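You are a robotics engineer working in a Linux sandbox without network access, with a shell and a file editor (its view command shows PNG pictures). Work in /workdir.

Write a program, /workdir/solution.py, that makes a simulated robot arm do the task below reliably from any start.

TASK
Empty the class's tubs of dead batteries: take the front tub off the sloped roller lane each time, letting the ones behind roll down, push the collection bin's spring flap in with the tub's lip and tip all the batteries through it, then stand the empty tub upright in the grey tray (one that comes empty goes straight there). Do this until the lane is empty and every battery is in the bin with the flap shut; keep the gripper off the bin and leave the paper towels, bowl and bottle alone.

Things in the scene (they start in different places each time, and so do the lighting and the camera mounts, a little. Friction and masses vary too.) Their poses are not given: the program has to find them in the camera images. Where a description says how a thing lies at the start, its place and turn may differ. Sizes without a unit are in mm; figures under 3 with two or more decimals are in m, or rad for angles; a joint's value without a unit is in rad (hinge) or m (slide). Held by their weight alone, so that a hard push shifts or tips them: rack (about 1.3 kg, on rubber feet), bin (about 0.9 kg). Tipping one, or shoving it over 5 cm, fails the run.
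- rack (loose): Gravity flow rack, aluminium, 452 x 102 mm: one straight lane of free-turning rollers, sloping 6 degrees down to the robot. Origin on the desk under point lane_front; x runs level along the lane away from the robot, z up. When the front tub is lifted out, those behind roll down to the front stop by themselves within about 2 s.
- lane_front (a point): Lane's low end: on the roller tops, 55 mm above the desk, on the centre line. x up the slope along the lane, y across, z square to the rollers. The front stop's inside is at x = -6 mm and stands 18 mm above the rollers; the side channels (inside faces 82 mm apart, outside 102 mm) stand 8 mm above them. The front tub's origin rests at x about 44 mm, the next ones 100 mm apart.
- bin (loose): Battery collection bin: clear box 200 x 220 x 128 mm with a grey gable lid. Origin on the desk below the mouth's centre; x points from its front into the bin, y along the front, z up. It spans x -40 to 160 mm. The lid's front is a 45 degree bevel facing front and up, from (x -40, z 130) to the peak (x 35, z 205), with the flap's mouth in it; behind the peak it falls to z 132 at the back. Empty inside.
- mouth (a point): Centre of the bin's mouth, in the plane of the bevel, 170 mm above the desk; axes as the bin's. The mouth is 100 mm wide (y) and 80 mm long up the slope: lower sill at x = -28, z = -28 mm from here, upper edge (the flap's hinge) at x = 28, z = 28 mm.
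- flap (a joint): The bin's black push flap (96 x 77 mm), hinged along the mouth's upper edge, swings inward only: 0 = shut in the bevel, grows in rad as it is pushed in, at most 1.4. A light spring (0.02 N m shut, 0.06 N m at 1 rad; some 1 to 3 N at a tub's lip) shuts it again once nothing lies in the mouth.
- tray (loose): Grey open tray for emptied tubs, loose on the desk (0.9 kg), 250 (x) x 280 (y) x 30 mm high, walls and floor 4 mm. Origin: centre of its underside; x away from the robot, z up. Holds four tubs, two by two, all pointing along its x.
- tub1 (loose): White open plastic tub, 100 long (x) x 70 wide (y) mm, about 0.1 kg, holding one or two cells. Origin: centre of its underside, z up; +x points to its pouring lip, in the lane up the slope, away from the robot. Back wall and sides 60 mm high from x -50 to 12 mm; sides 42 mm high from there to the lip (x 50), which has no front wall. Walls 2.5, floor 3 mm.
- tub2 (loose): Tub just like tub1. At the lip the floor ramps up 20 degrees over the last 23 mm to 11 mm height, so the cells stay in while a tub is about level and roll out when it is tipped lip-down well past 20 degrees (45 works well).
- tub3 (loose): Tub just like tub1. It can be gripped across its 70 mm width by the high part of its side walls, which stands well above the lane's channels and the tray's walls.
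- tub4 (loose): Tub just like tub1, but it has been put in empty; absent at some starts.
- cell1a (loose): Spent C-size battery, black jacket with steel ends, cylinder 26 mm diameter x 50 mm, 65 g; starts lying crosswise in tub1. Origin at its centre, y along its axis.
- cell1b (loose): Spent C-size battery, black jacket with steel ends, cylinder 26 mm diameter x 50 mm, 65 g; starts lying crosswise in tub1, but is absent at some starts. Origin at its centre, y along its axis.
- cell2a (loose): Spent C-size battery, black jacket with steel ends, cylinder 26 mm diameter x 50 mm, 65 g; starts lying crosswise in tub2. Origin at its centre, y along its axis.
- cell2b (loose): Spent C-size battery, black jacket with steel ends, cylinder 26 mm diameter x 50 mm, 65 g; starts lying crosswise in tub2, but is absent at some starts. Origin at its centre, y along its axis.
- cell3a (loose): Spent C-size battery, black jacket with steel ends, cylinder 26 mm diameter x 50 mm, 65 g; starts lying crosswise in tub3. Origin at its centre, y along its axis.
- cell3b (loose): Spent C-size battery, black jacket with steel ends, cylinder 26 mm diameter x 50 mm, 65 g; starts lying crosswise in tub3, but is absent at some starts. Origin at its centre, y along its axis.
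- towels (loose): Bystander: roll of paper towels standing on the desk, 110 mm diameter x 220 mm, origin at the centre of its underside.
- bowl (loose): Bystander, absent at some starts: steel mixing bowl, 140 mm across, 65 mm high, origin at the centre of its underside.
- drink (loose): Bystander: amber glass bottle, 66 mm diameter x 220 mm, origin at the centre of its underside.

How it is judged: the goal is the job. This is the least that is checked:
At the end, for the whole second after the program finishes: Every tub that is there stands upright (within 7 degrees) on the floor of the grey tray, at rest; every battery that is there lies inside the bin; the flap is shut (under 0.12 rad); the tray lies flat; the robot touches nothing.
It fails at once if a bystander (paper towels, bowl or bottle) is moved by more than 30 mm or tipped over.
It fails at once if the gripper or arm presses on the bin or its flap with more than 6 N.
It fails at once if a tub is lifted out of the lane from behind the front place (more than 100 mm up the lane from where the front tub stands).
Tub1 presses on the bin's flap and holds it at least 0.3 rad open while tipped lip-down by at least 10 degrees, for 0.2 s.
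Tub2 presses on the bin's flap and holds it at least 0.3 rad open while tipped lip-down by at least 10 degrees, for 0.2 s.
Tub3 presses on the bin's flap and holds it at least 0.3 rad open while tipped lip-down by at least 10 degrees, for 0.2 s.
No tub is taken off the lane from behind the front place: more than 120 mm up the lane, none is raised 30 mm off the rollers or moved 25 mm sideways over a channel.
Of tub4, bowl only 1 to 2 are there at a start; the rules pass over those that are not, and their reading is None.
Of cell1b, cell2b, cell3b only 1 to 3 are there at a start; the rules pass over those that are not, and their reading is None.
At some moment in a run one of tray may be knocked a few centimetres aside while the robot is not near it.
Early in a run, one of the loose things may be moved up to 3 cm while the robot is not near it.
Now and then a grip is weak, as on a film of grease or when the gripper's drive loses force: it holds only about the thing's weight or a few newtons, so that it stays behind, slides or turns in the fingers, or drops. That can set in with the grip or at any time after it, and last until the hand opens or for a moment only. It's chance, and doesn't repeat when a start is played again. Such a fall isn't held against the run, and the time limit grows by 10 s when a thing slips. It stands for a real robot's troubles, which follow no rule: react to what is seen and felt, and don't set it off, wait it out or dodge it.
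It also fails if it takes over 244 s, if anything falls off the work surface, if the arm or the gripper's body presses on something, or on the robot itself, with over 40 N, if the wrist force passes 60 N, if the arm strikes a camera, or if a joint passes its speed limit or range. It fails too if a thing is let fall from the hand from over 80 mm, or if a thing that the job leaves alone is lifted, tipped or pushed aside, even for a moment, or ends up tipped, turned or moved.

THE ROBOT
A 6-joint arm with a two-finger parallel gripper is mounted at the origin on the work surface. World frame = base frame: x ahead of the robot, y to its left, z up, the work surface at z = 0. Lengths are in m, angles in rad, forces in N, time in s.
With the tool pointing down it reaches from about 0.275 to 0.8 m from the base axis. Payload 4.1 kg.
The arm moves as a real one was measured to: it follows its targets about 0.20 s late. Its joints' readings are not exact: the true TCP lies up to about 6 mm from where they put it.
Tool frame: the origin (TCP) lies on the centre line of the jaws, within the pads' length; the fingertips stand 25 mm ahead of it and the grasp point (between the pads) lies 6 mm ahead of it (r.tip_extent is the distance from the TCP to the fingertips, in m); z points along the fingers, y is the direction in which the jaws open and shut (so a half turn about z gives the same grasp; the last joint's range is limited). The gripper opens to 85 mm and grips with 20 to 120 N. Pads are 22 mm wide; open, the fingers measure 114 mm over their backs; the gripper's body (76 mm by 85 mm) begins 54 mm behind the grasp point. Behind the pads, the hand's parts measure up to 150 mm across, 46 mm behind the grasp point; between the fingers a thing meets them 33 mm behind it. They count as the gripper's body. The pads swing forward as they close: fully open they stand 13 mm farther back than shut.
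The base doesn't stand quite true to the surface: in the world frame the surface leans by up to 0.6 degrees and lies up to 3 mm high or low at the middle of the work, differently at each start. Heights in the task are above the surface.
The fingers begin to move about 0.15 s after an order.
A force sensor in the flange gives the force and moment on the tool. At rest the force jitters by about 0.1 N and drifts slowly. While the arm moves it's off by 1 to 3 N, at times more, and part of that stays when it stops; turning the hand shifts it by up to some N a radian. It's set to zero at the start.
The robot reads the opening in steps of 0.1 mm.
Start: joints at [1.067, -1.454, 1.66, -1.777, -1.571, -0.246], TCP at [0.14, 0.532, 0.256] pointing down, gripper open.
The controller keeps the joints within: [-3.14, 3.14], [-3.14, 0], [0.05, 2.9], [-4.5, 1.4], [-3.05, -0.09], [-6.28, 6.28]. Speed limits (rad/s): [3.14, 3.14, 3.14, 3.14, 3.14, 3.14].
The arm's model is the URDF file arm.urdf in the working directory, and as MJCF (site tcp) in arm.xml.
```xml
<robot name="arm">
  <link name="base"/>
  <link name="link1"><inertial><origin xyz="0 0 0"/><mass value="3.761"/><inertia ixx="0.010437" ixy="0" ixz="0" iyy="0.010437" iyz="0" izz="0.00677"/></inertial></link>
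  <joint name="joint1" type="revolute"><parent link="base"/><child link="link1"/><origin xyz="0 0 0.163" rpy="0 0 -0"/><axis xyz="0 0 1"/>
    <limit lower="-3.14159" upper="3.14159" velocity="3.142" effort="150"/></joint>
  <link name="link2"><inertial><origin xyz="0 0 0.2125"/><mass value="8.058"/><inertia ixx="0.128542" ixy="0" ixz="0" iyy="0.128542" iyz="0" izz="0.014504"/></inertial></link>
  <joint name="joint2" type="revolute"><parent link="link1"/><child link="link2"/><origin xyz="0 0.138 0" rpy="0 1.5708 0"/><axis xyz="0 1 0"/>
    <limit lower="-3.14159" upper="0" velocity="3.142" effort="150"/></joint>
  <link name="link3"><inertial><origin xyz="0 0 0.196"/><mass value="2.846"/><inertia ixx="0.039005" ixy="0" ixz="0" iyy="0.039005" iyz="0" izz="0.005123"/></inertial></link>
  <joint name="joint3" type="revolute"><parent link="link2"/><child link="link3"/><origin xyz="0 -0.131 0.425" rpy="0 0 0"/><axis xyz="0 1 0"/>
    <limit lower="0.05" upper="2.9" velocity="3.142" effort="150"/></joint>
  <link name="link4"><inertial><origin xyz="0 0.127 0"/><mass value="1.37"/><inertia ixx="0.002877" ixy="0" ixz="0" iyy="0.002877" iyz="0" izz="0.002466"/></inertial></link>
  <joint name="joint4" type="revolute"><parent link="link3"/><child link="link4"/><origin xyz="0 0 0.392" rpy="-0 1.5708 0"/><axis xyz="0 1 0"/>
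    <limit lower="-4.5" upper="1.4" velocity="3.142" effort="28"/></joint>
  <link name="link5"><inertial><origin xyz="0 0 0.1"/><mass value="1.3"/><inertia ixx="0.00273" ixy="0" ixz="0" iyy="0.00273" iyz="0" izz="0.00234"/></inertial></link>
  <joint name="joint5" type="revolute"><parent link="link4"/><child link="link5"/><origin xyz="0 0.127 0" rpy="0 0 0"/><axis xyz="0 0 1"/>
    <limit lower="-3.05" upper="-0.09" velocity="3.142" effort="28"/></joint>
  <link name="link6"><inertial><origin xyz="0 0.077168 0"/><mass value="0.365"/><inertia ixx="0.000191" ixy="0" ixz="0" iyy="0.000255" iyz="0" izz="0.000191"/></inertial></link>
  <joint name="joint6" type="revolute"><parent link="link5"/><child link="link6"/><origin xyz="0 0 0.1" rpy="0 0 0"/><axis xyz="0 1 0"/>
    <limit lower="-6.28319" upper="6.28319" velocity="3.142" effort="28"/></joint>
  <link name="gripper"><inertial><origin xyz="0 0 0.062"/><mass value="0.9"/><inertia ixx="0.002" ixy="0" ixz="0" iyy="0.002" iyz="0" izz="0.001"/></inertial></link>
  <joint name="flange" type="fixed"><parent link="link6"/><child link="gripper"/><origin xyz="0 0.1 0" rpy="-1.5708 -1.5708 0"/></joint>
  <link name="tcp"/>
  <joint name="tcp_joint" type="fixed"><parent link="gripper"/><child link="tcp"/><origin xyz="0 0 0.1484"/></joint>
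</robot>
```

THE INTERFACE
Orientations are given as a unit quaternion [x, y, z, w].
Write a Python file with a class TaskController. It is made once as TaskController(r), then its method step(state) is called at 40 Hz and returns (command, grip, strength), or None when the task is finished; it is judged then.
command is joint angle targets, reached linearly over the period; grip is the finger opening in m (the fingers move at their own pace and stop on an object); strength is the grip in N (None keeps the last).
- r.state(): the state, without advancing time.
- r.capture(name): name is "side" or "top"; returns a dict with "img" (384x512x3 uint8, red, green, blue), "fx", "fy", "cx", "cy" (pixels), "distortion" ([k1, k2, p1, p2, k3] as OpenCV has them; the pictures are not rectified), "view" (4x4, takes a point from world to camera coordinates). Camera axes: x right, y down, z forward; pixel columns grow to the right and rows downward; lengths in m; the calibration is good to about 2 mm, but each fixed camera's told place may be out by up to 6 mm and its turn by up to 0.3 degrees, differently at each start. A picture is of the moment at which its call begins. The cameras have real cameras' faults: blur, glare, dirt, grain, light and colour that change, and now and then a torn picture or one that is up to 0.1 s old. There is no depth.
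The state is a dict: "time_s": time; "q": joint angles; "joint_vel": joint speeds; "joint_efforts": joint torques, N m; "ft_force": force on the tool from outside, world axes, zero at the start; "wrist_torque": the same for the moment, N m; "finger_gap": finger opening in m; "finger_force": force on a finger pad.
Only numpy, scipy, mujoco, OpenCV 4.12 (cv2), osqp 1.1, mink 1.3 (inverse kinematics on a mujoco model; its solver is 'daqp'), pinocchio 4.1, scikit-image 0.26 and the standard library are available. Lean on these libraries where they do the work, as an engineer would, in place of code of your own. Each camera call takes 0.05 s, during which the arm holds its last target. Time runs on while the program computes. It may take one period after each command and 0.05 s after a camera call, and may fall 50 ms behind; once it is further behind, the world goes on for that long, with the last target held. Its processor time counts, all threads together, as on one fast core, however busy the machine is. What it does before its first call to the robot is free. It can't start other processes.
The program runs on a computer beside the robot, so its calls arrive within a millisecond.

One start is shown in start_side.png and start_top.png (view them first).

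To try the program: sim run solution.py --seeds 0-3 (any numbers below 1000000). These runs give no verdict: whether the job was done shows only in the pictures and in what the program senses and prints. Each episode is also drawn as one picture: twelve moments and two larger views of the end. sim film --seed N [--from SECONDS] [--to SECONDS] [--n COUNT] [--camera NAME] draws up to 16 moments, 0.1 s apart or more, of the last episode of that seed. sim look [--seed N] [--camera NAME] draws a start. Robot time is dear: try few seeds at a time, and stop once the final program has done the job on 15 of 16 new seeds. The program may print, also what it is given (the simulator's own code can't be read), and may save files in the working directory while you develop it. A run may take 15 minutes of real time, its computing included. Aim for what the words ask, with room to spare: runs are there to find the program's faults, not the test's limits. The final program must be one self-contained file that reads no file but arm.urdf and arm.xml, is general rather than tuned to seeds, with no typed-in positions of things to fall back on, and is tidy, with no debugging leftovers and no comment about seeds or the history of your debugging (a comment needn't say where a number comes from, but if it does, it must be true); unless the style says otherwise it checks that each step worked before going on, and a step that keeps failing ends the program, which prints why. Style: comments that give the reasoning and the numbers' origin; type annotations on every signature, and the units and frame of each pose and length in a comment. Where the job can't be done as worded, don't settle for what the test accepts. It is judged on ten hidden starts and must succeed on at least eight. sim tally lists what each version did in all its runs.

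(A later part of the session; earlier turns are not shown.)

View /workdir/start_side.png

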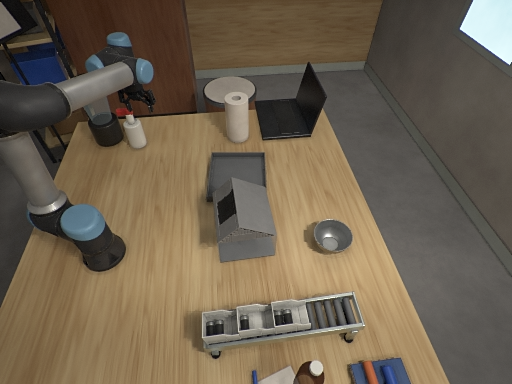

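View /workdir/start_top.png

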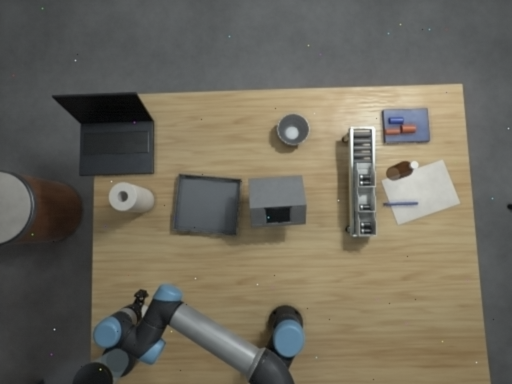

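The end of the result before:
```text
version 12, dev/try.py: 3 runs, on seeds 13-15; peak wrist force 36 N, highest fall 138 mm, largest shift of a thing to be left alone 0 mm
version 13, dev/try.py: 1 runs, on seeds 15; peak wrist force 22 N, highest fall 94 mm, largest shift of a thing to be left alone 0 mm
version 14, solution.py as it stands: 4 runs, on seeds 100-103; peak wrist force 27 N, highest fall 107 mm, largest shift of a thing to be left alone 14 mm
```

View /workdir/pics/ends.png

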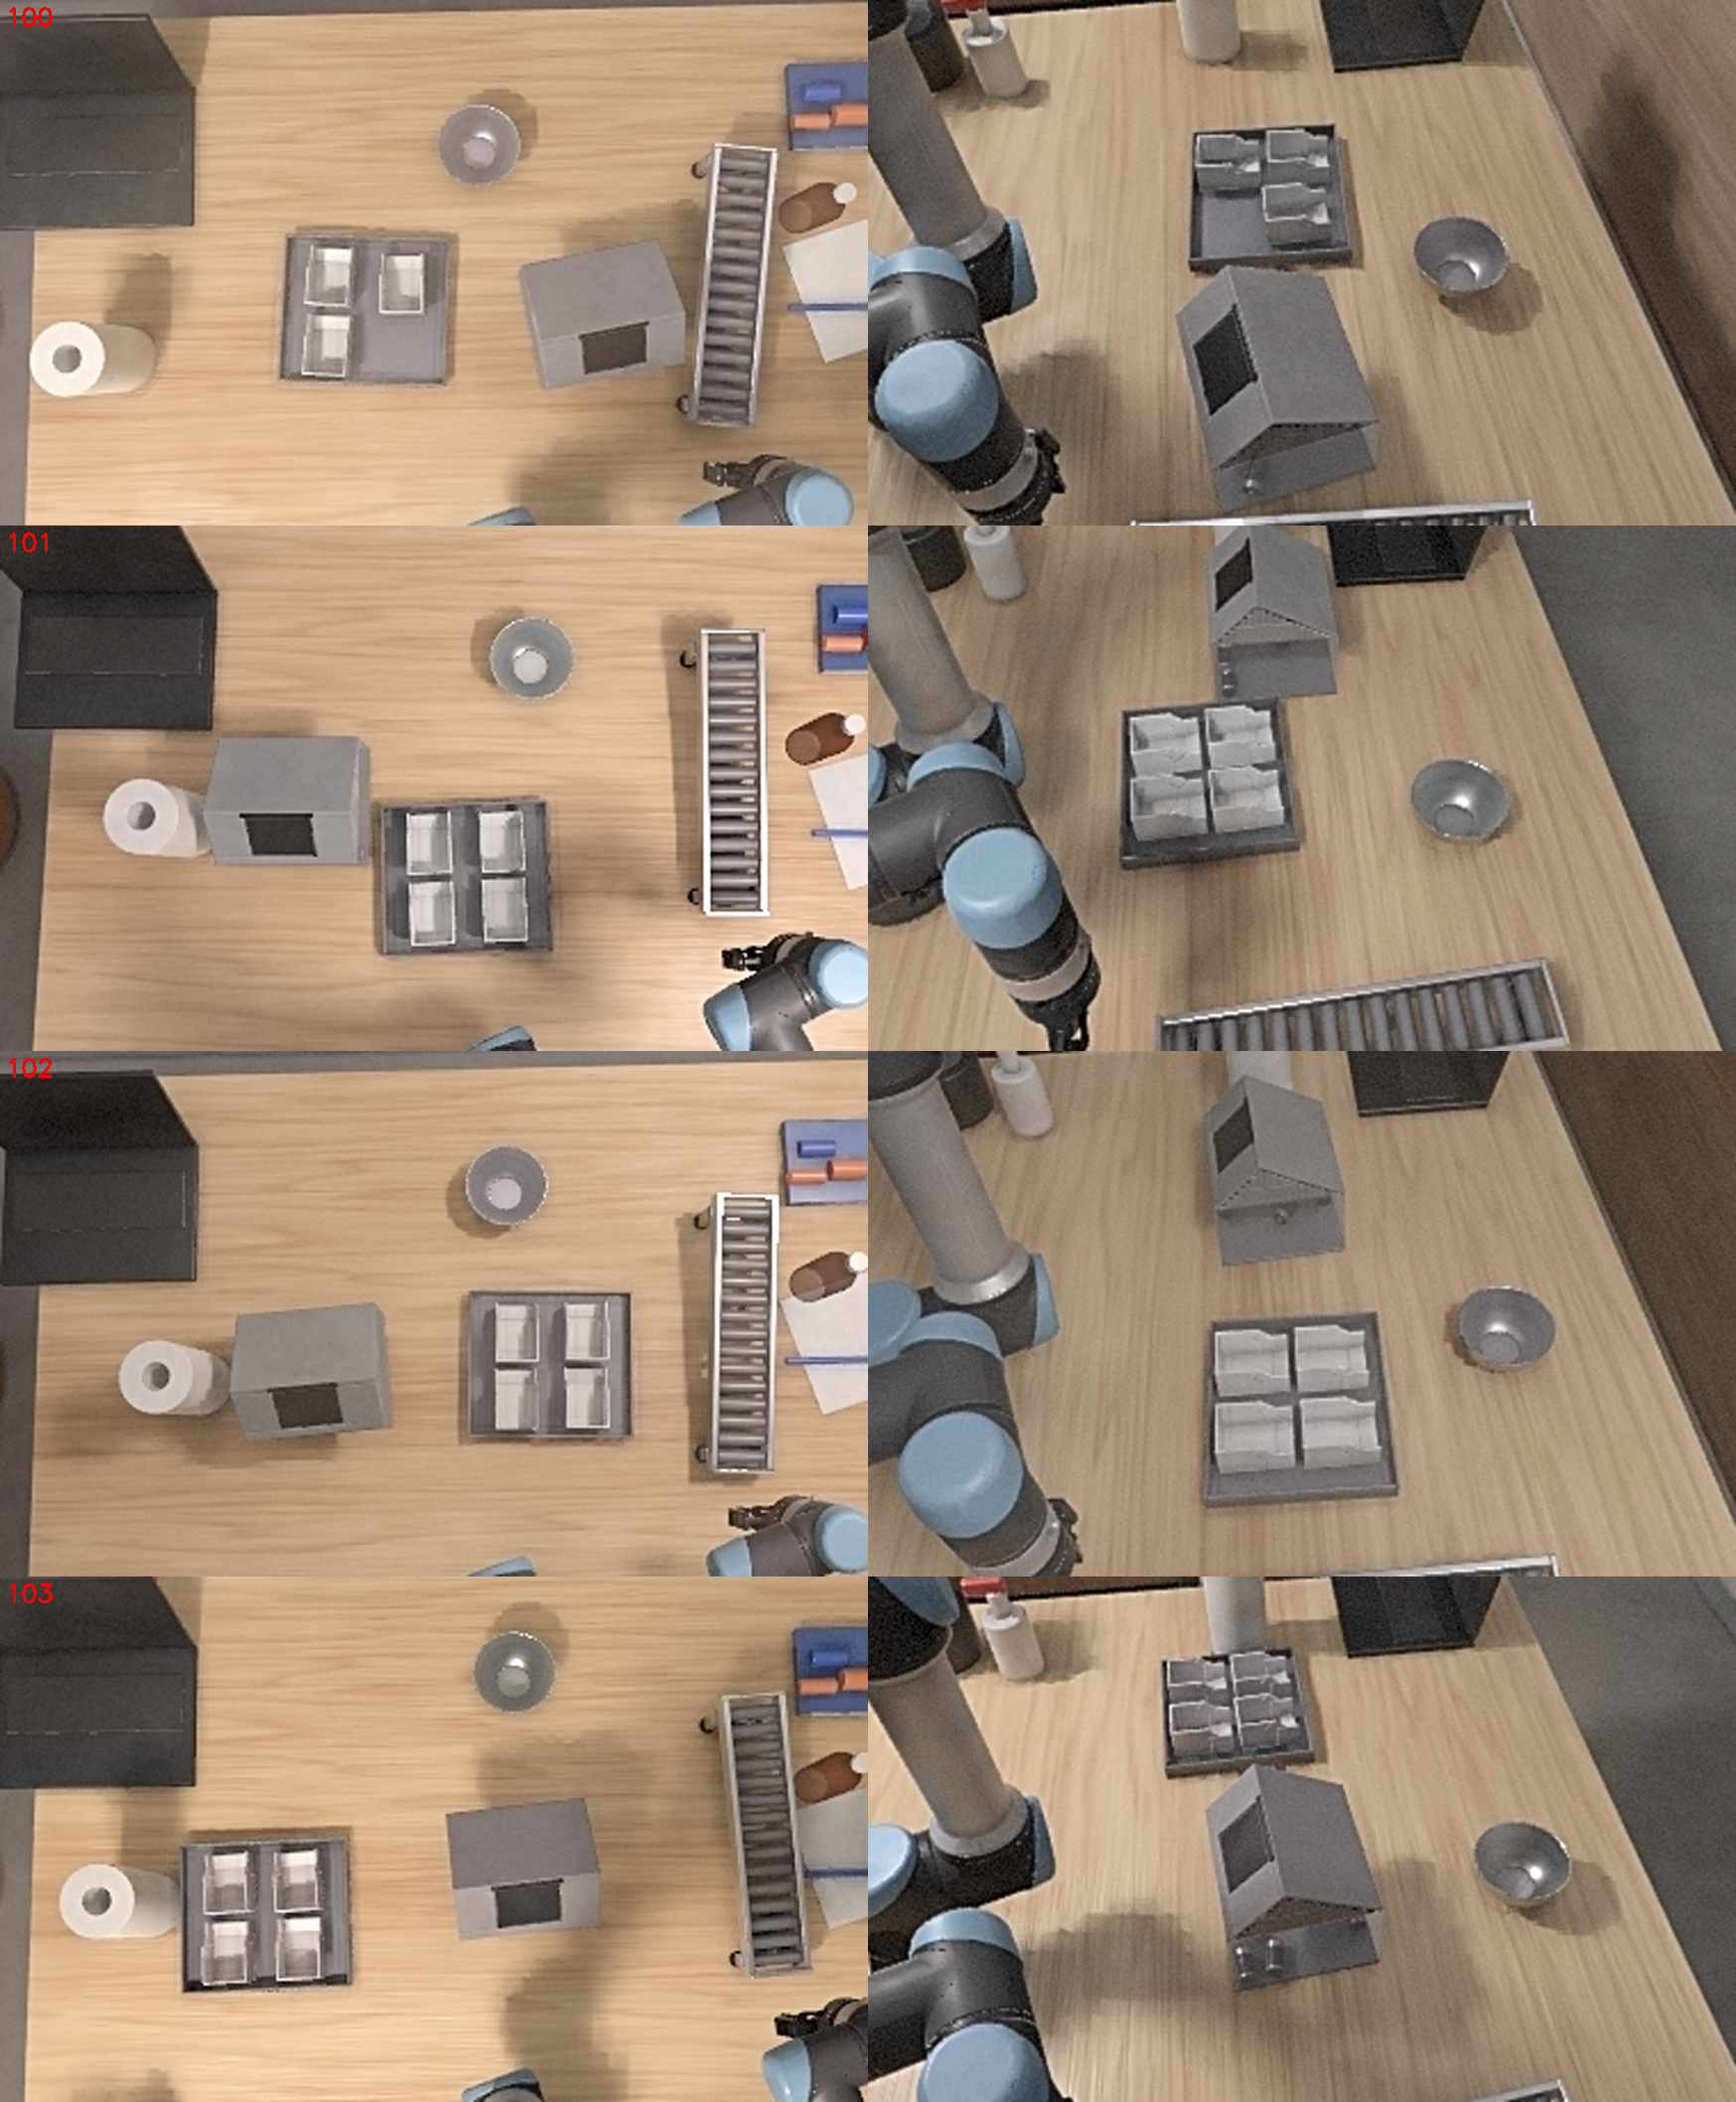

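```bash
cd /workdir && for s in 100 101 102 103; do sim film --seed $s --from 0 --to 125 --n 16 --camera top; done; sim film --help 2>&1 | head -20
```

```text
picture: /workdir/pics/part_3_100.png
picture: /workdir/pics/part_4_101.png
picture: /workdir/pics/part_5_102.png
picture: /workdir/pics/part_6_103.png
usage: sim film [-h] [--seed SEED] [--from START] [--to STOP] [--n N]
                [--camera CAMERA]

options:
  -h, --help       show this help message and exit
  --seed SEED
  --from START
  --to STOP
  --n N
  --camera CAMERA
```

```bash
cd /workdir && python - <<'E'
import cv2,numpy as np
rows=[]
for f in ['part_3_100','part_4_101','part_5_102','part_6_103']:
    im=cv2.imread(f'pics/{f}.png'); h,w=im.shape[0]//4,im.shape[1]//4
    T=[im[r*h:(r+1)*h,c*w:(c+1)*w] for r in range(4) for c in range(4)]
    g=lambda t:cv2.cvtColor(t,cv2.COLOR_BGR2GRAY)
    o=[np.dstack([g(T[0]),g(T[0]),g(T[k])])[45:165,30:280] for k in (1,15)]
    rows.append(cv2.resize(np.hstack(o),None,fx=3.6,fy=3.6,interpolation=cv2.INTER_CUBIC))
cv2.imwrite('pics/a.png',np.vstack(rows))
E
```

View /workdir/pics/a.png

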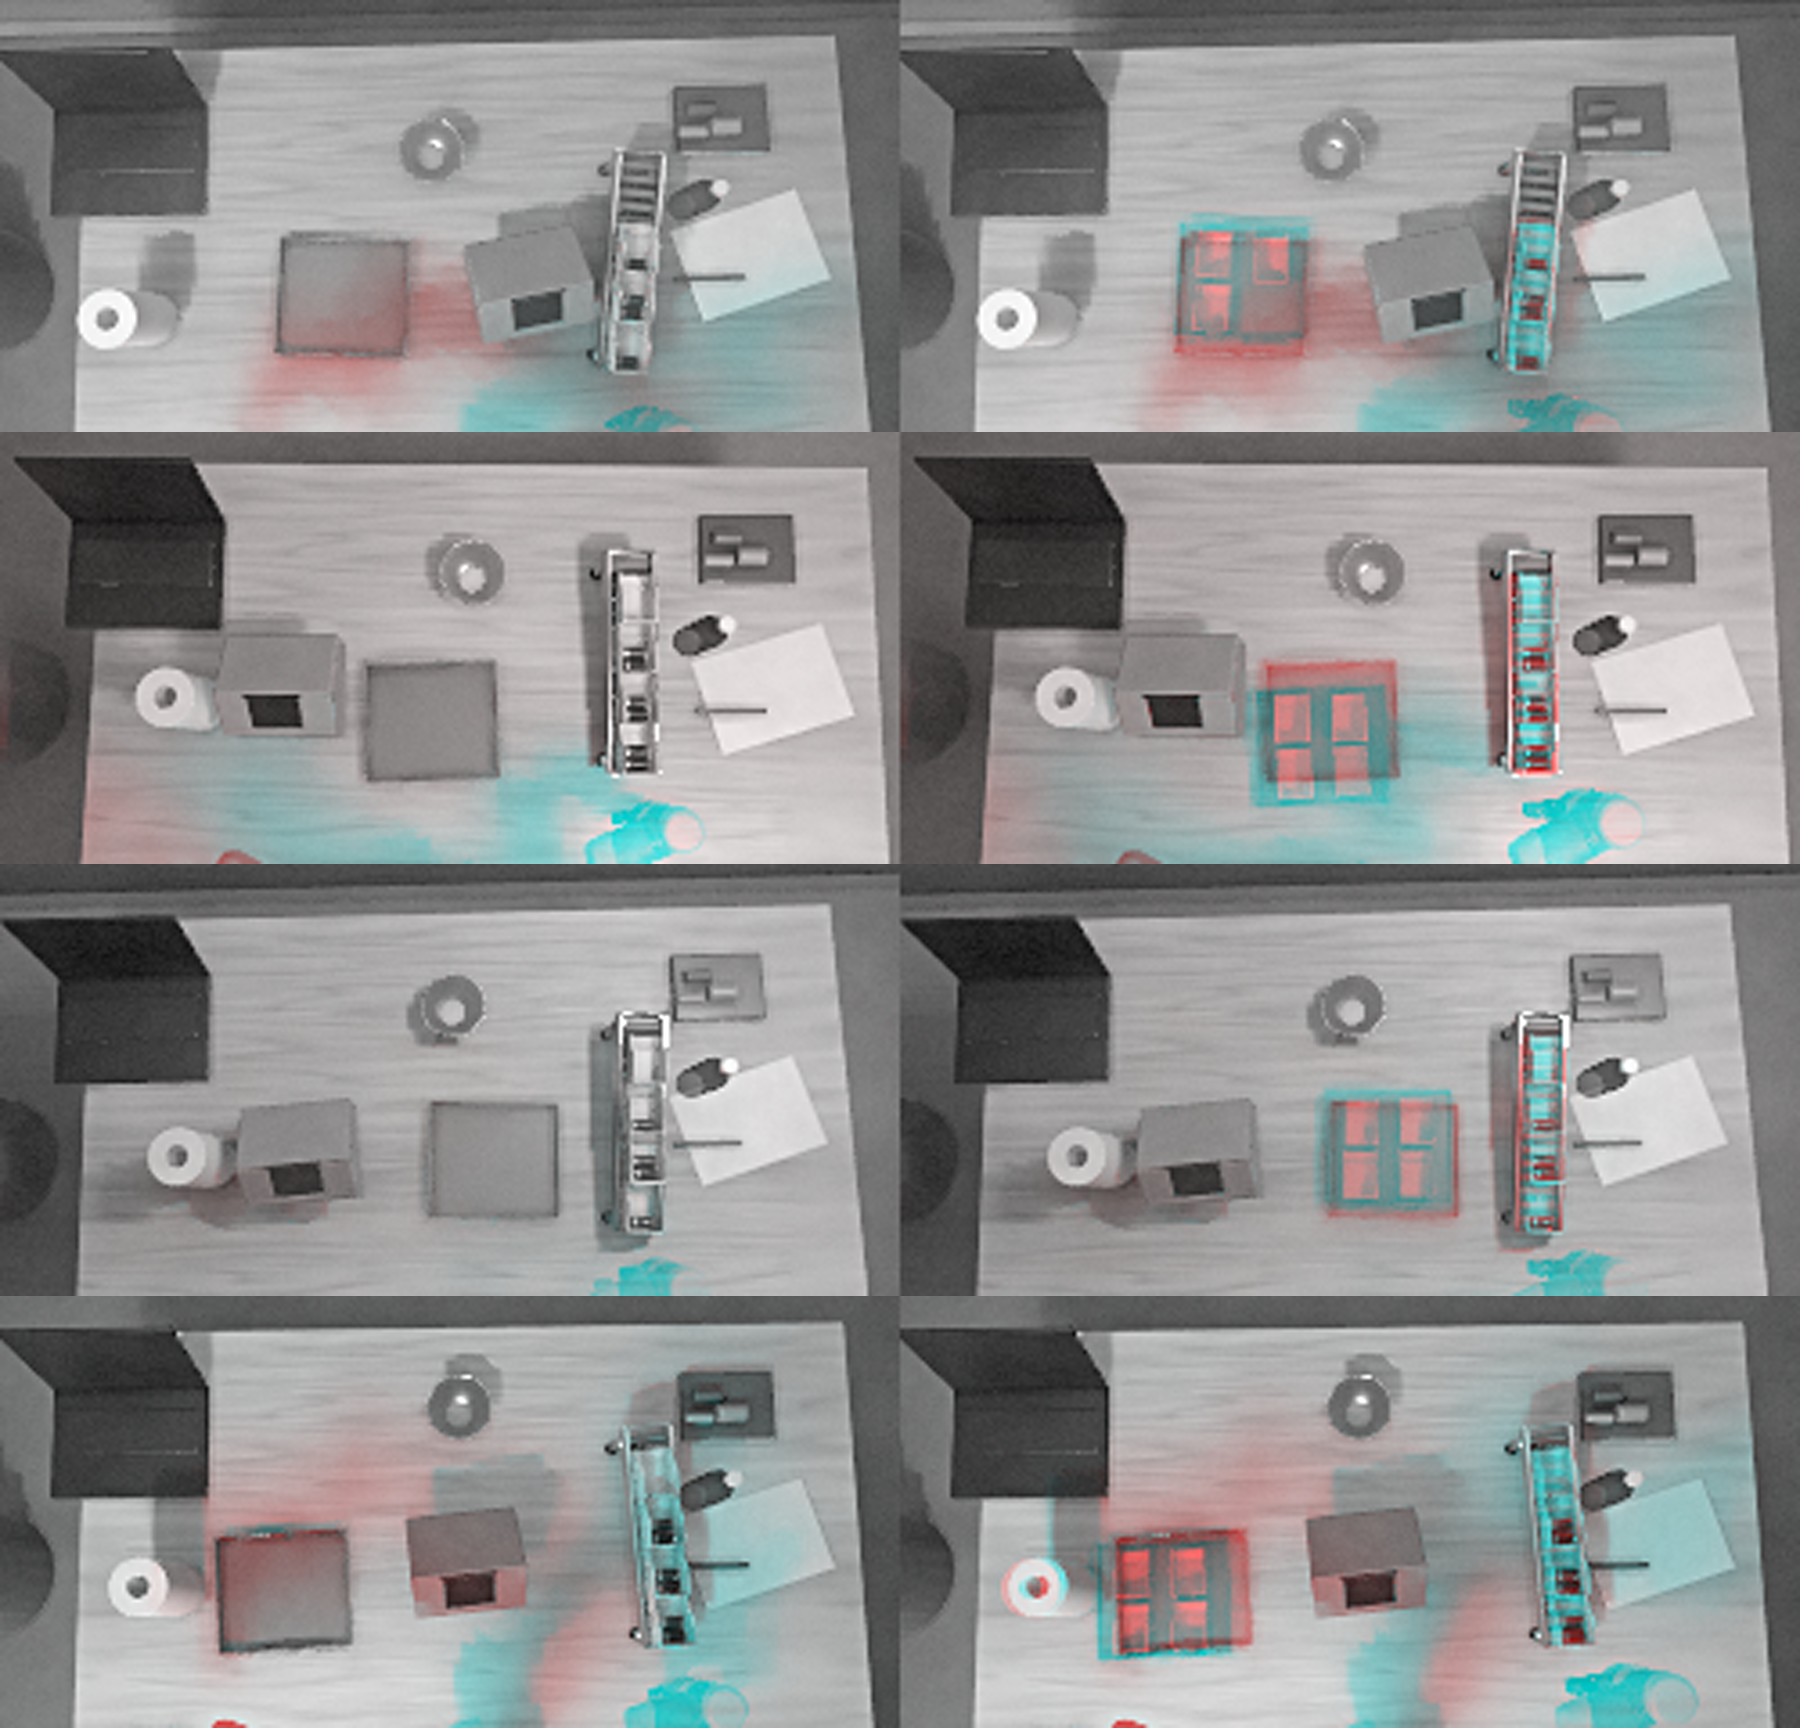

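```bash
cd /workdir && cat > dev/when.py <<'E'
import cv2,numpy as np,sys
im=cv2.imread(sys.argv[1]); h,w=im.shape[0]//4,im.shape[1]//4
T=[im[r*h:(r+1)*h,c*w:(c+1)*w] for r in range(4) for c in range(4)]
g=lambda t:cv2.cvtColor(t,cv2.COLOR_BGR2GRAY)
o=[]
for t in T:
    x=np.dstack([g(T[0]),g(T[0]),g(t)])[70:225,40:250].copy(); x[:12,:90]=t[:12,:90]; o.append(cv2.resize(x,None,fx=2,fy=2,interpolation=cv2.INTER_CUBIC))
cv2.imwrite('pics/a.png',np.vstack([np.hstack(o[i:i+4]) for i in range(0,16,4)]))
E
python dev/when.py pics/part_6_103.png
```

View /workdir/pics/a.png

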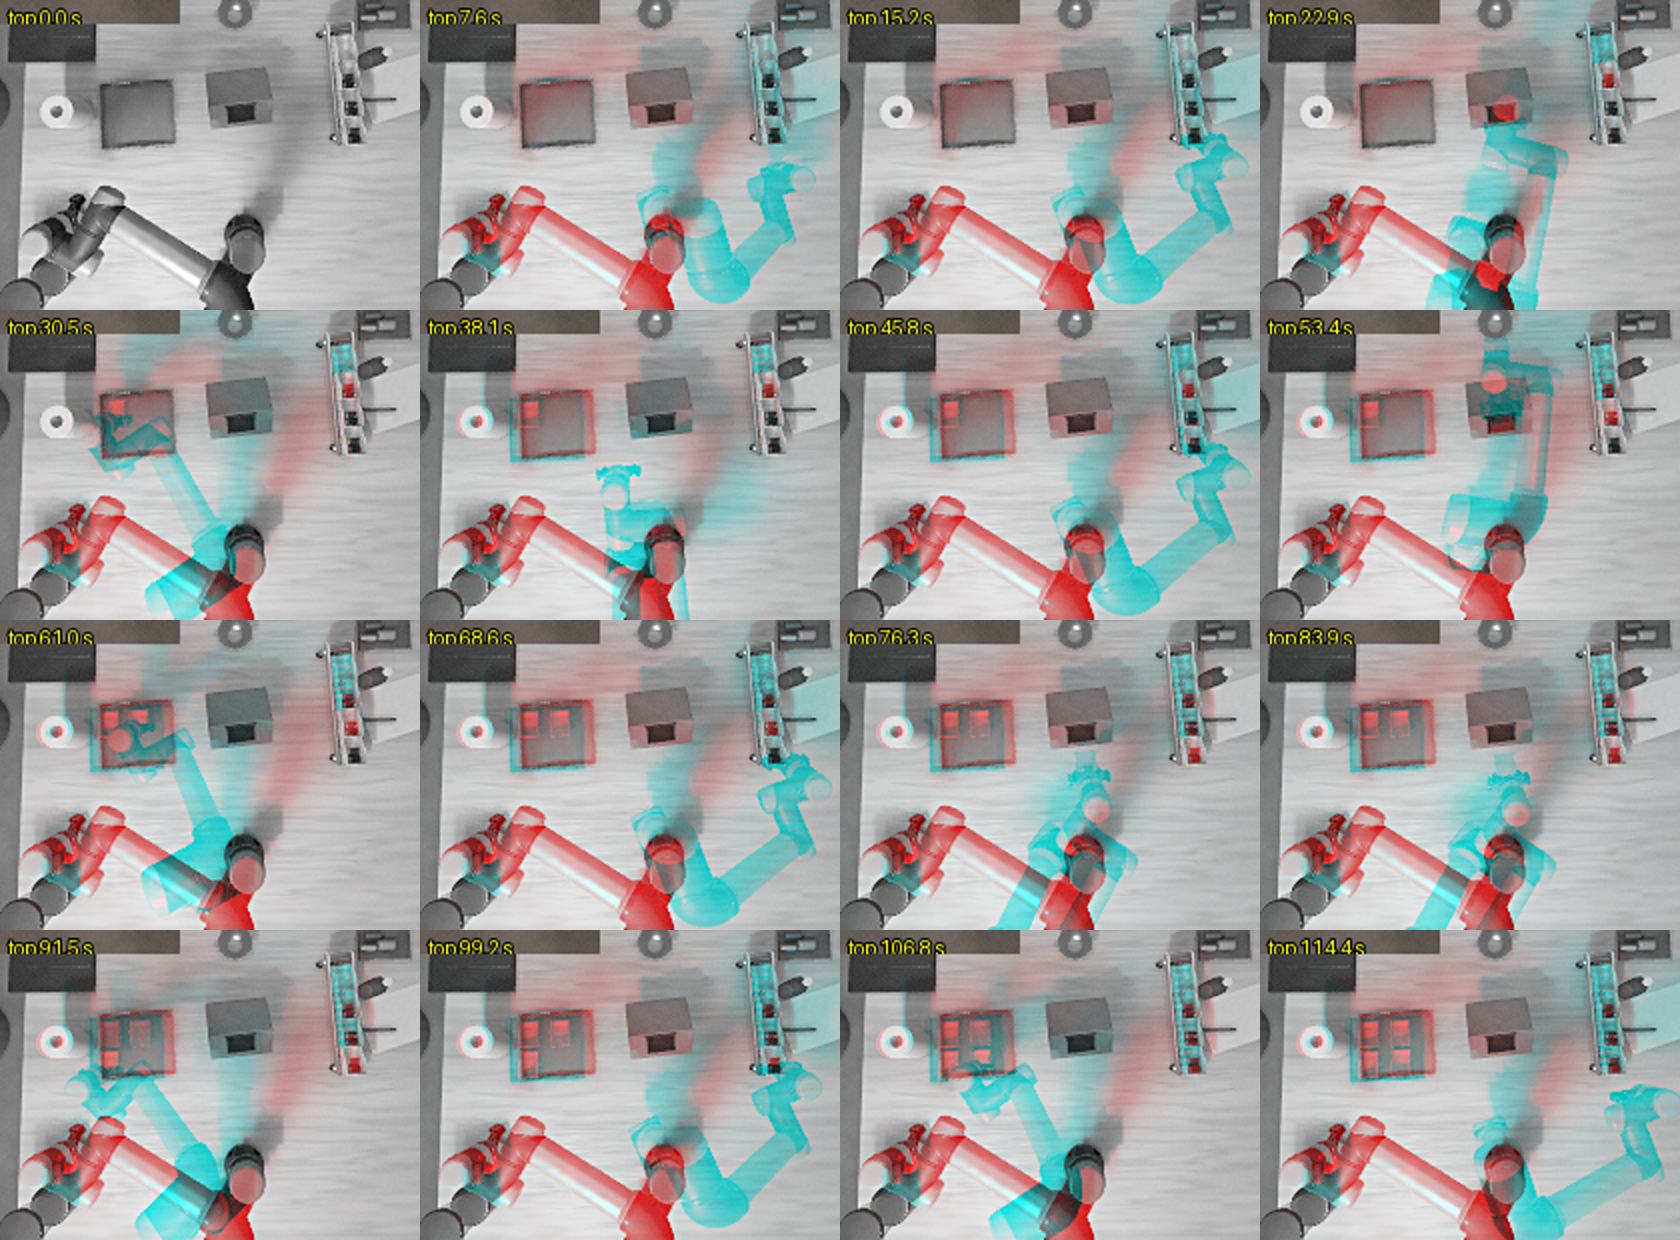

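```bash
cd /workdir && f=$(sim film --seed 103 --from 31 --to 38.5 --n 16 --camera top | awk '{print $2}'); python dev/when.py $f
```

View /workdir/pics/a.png

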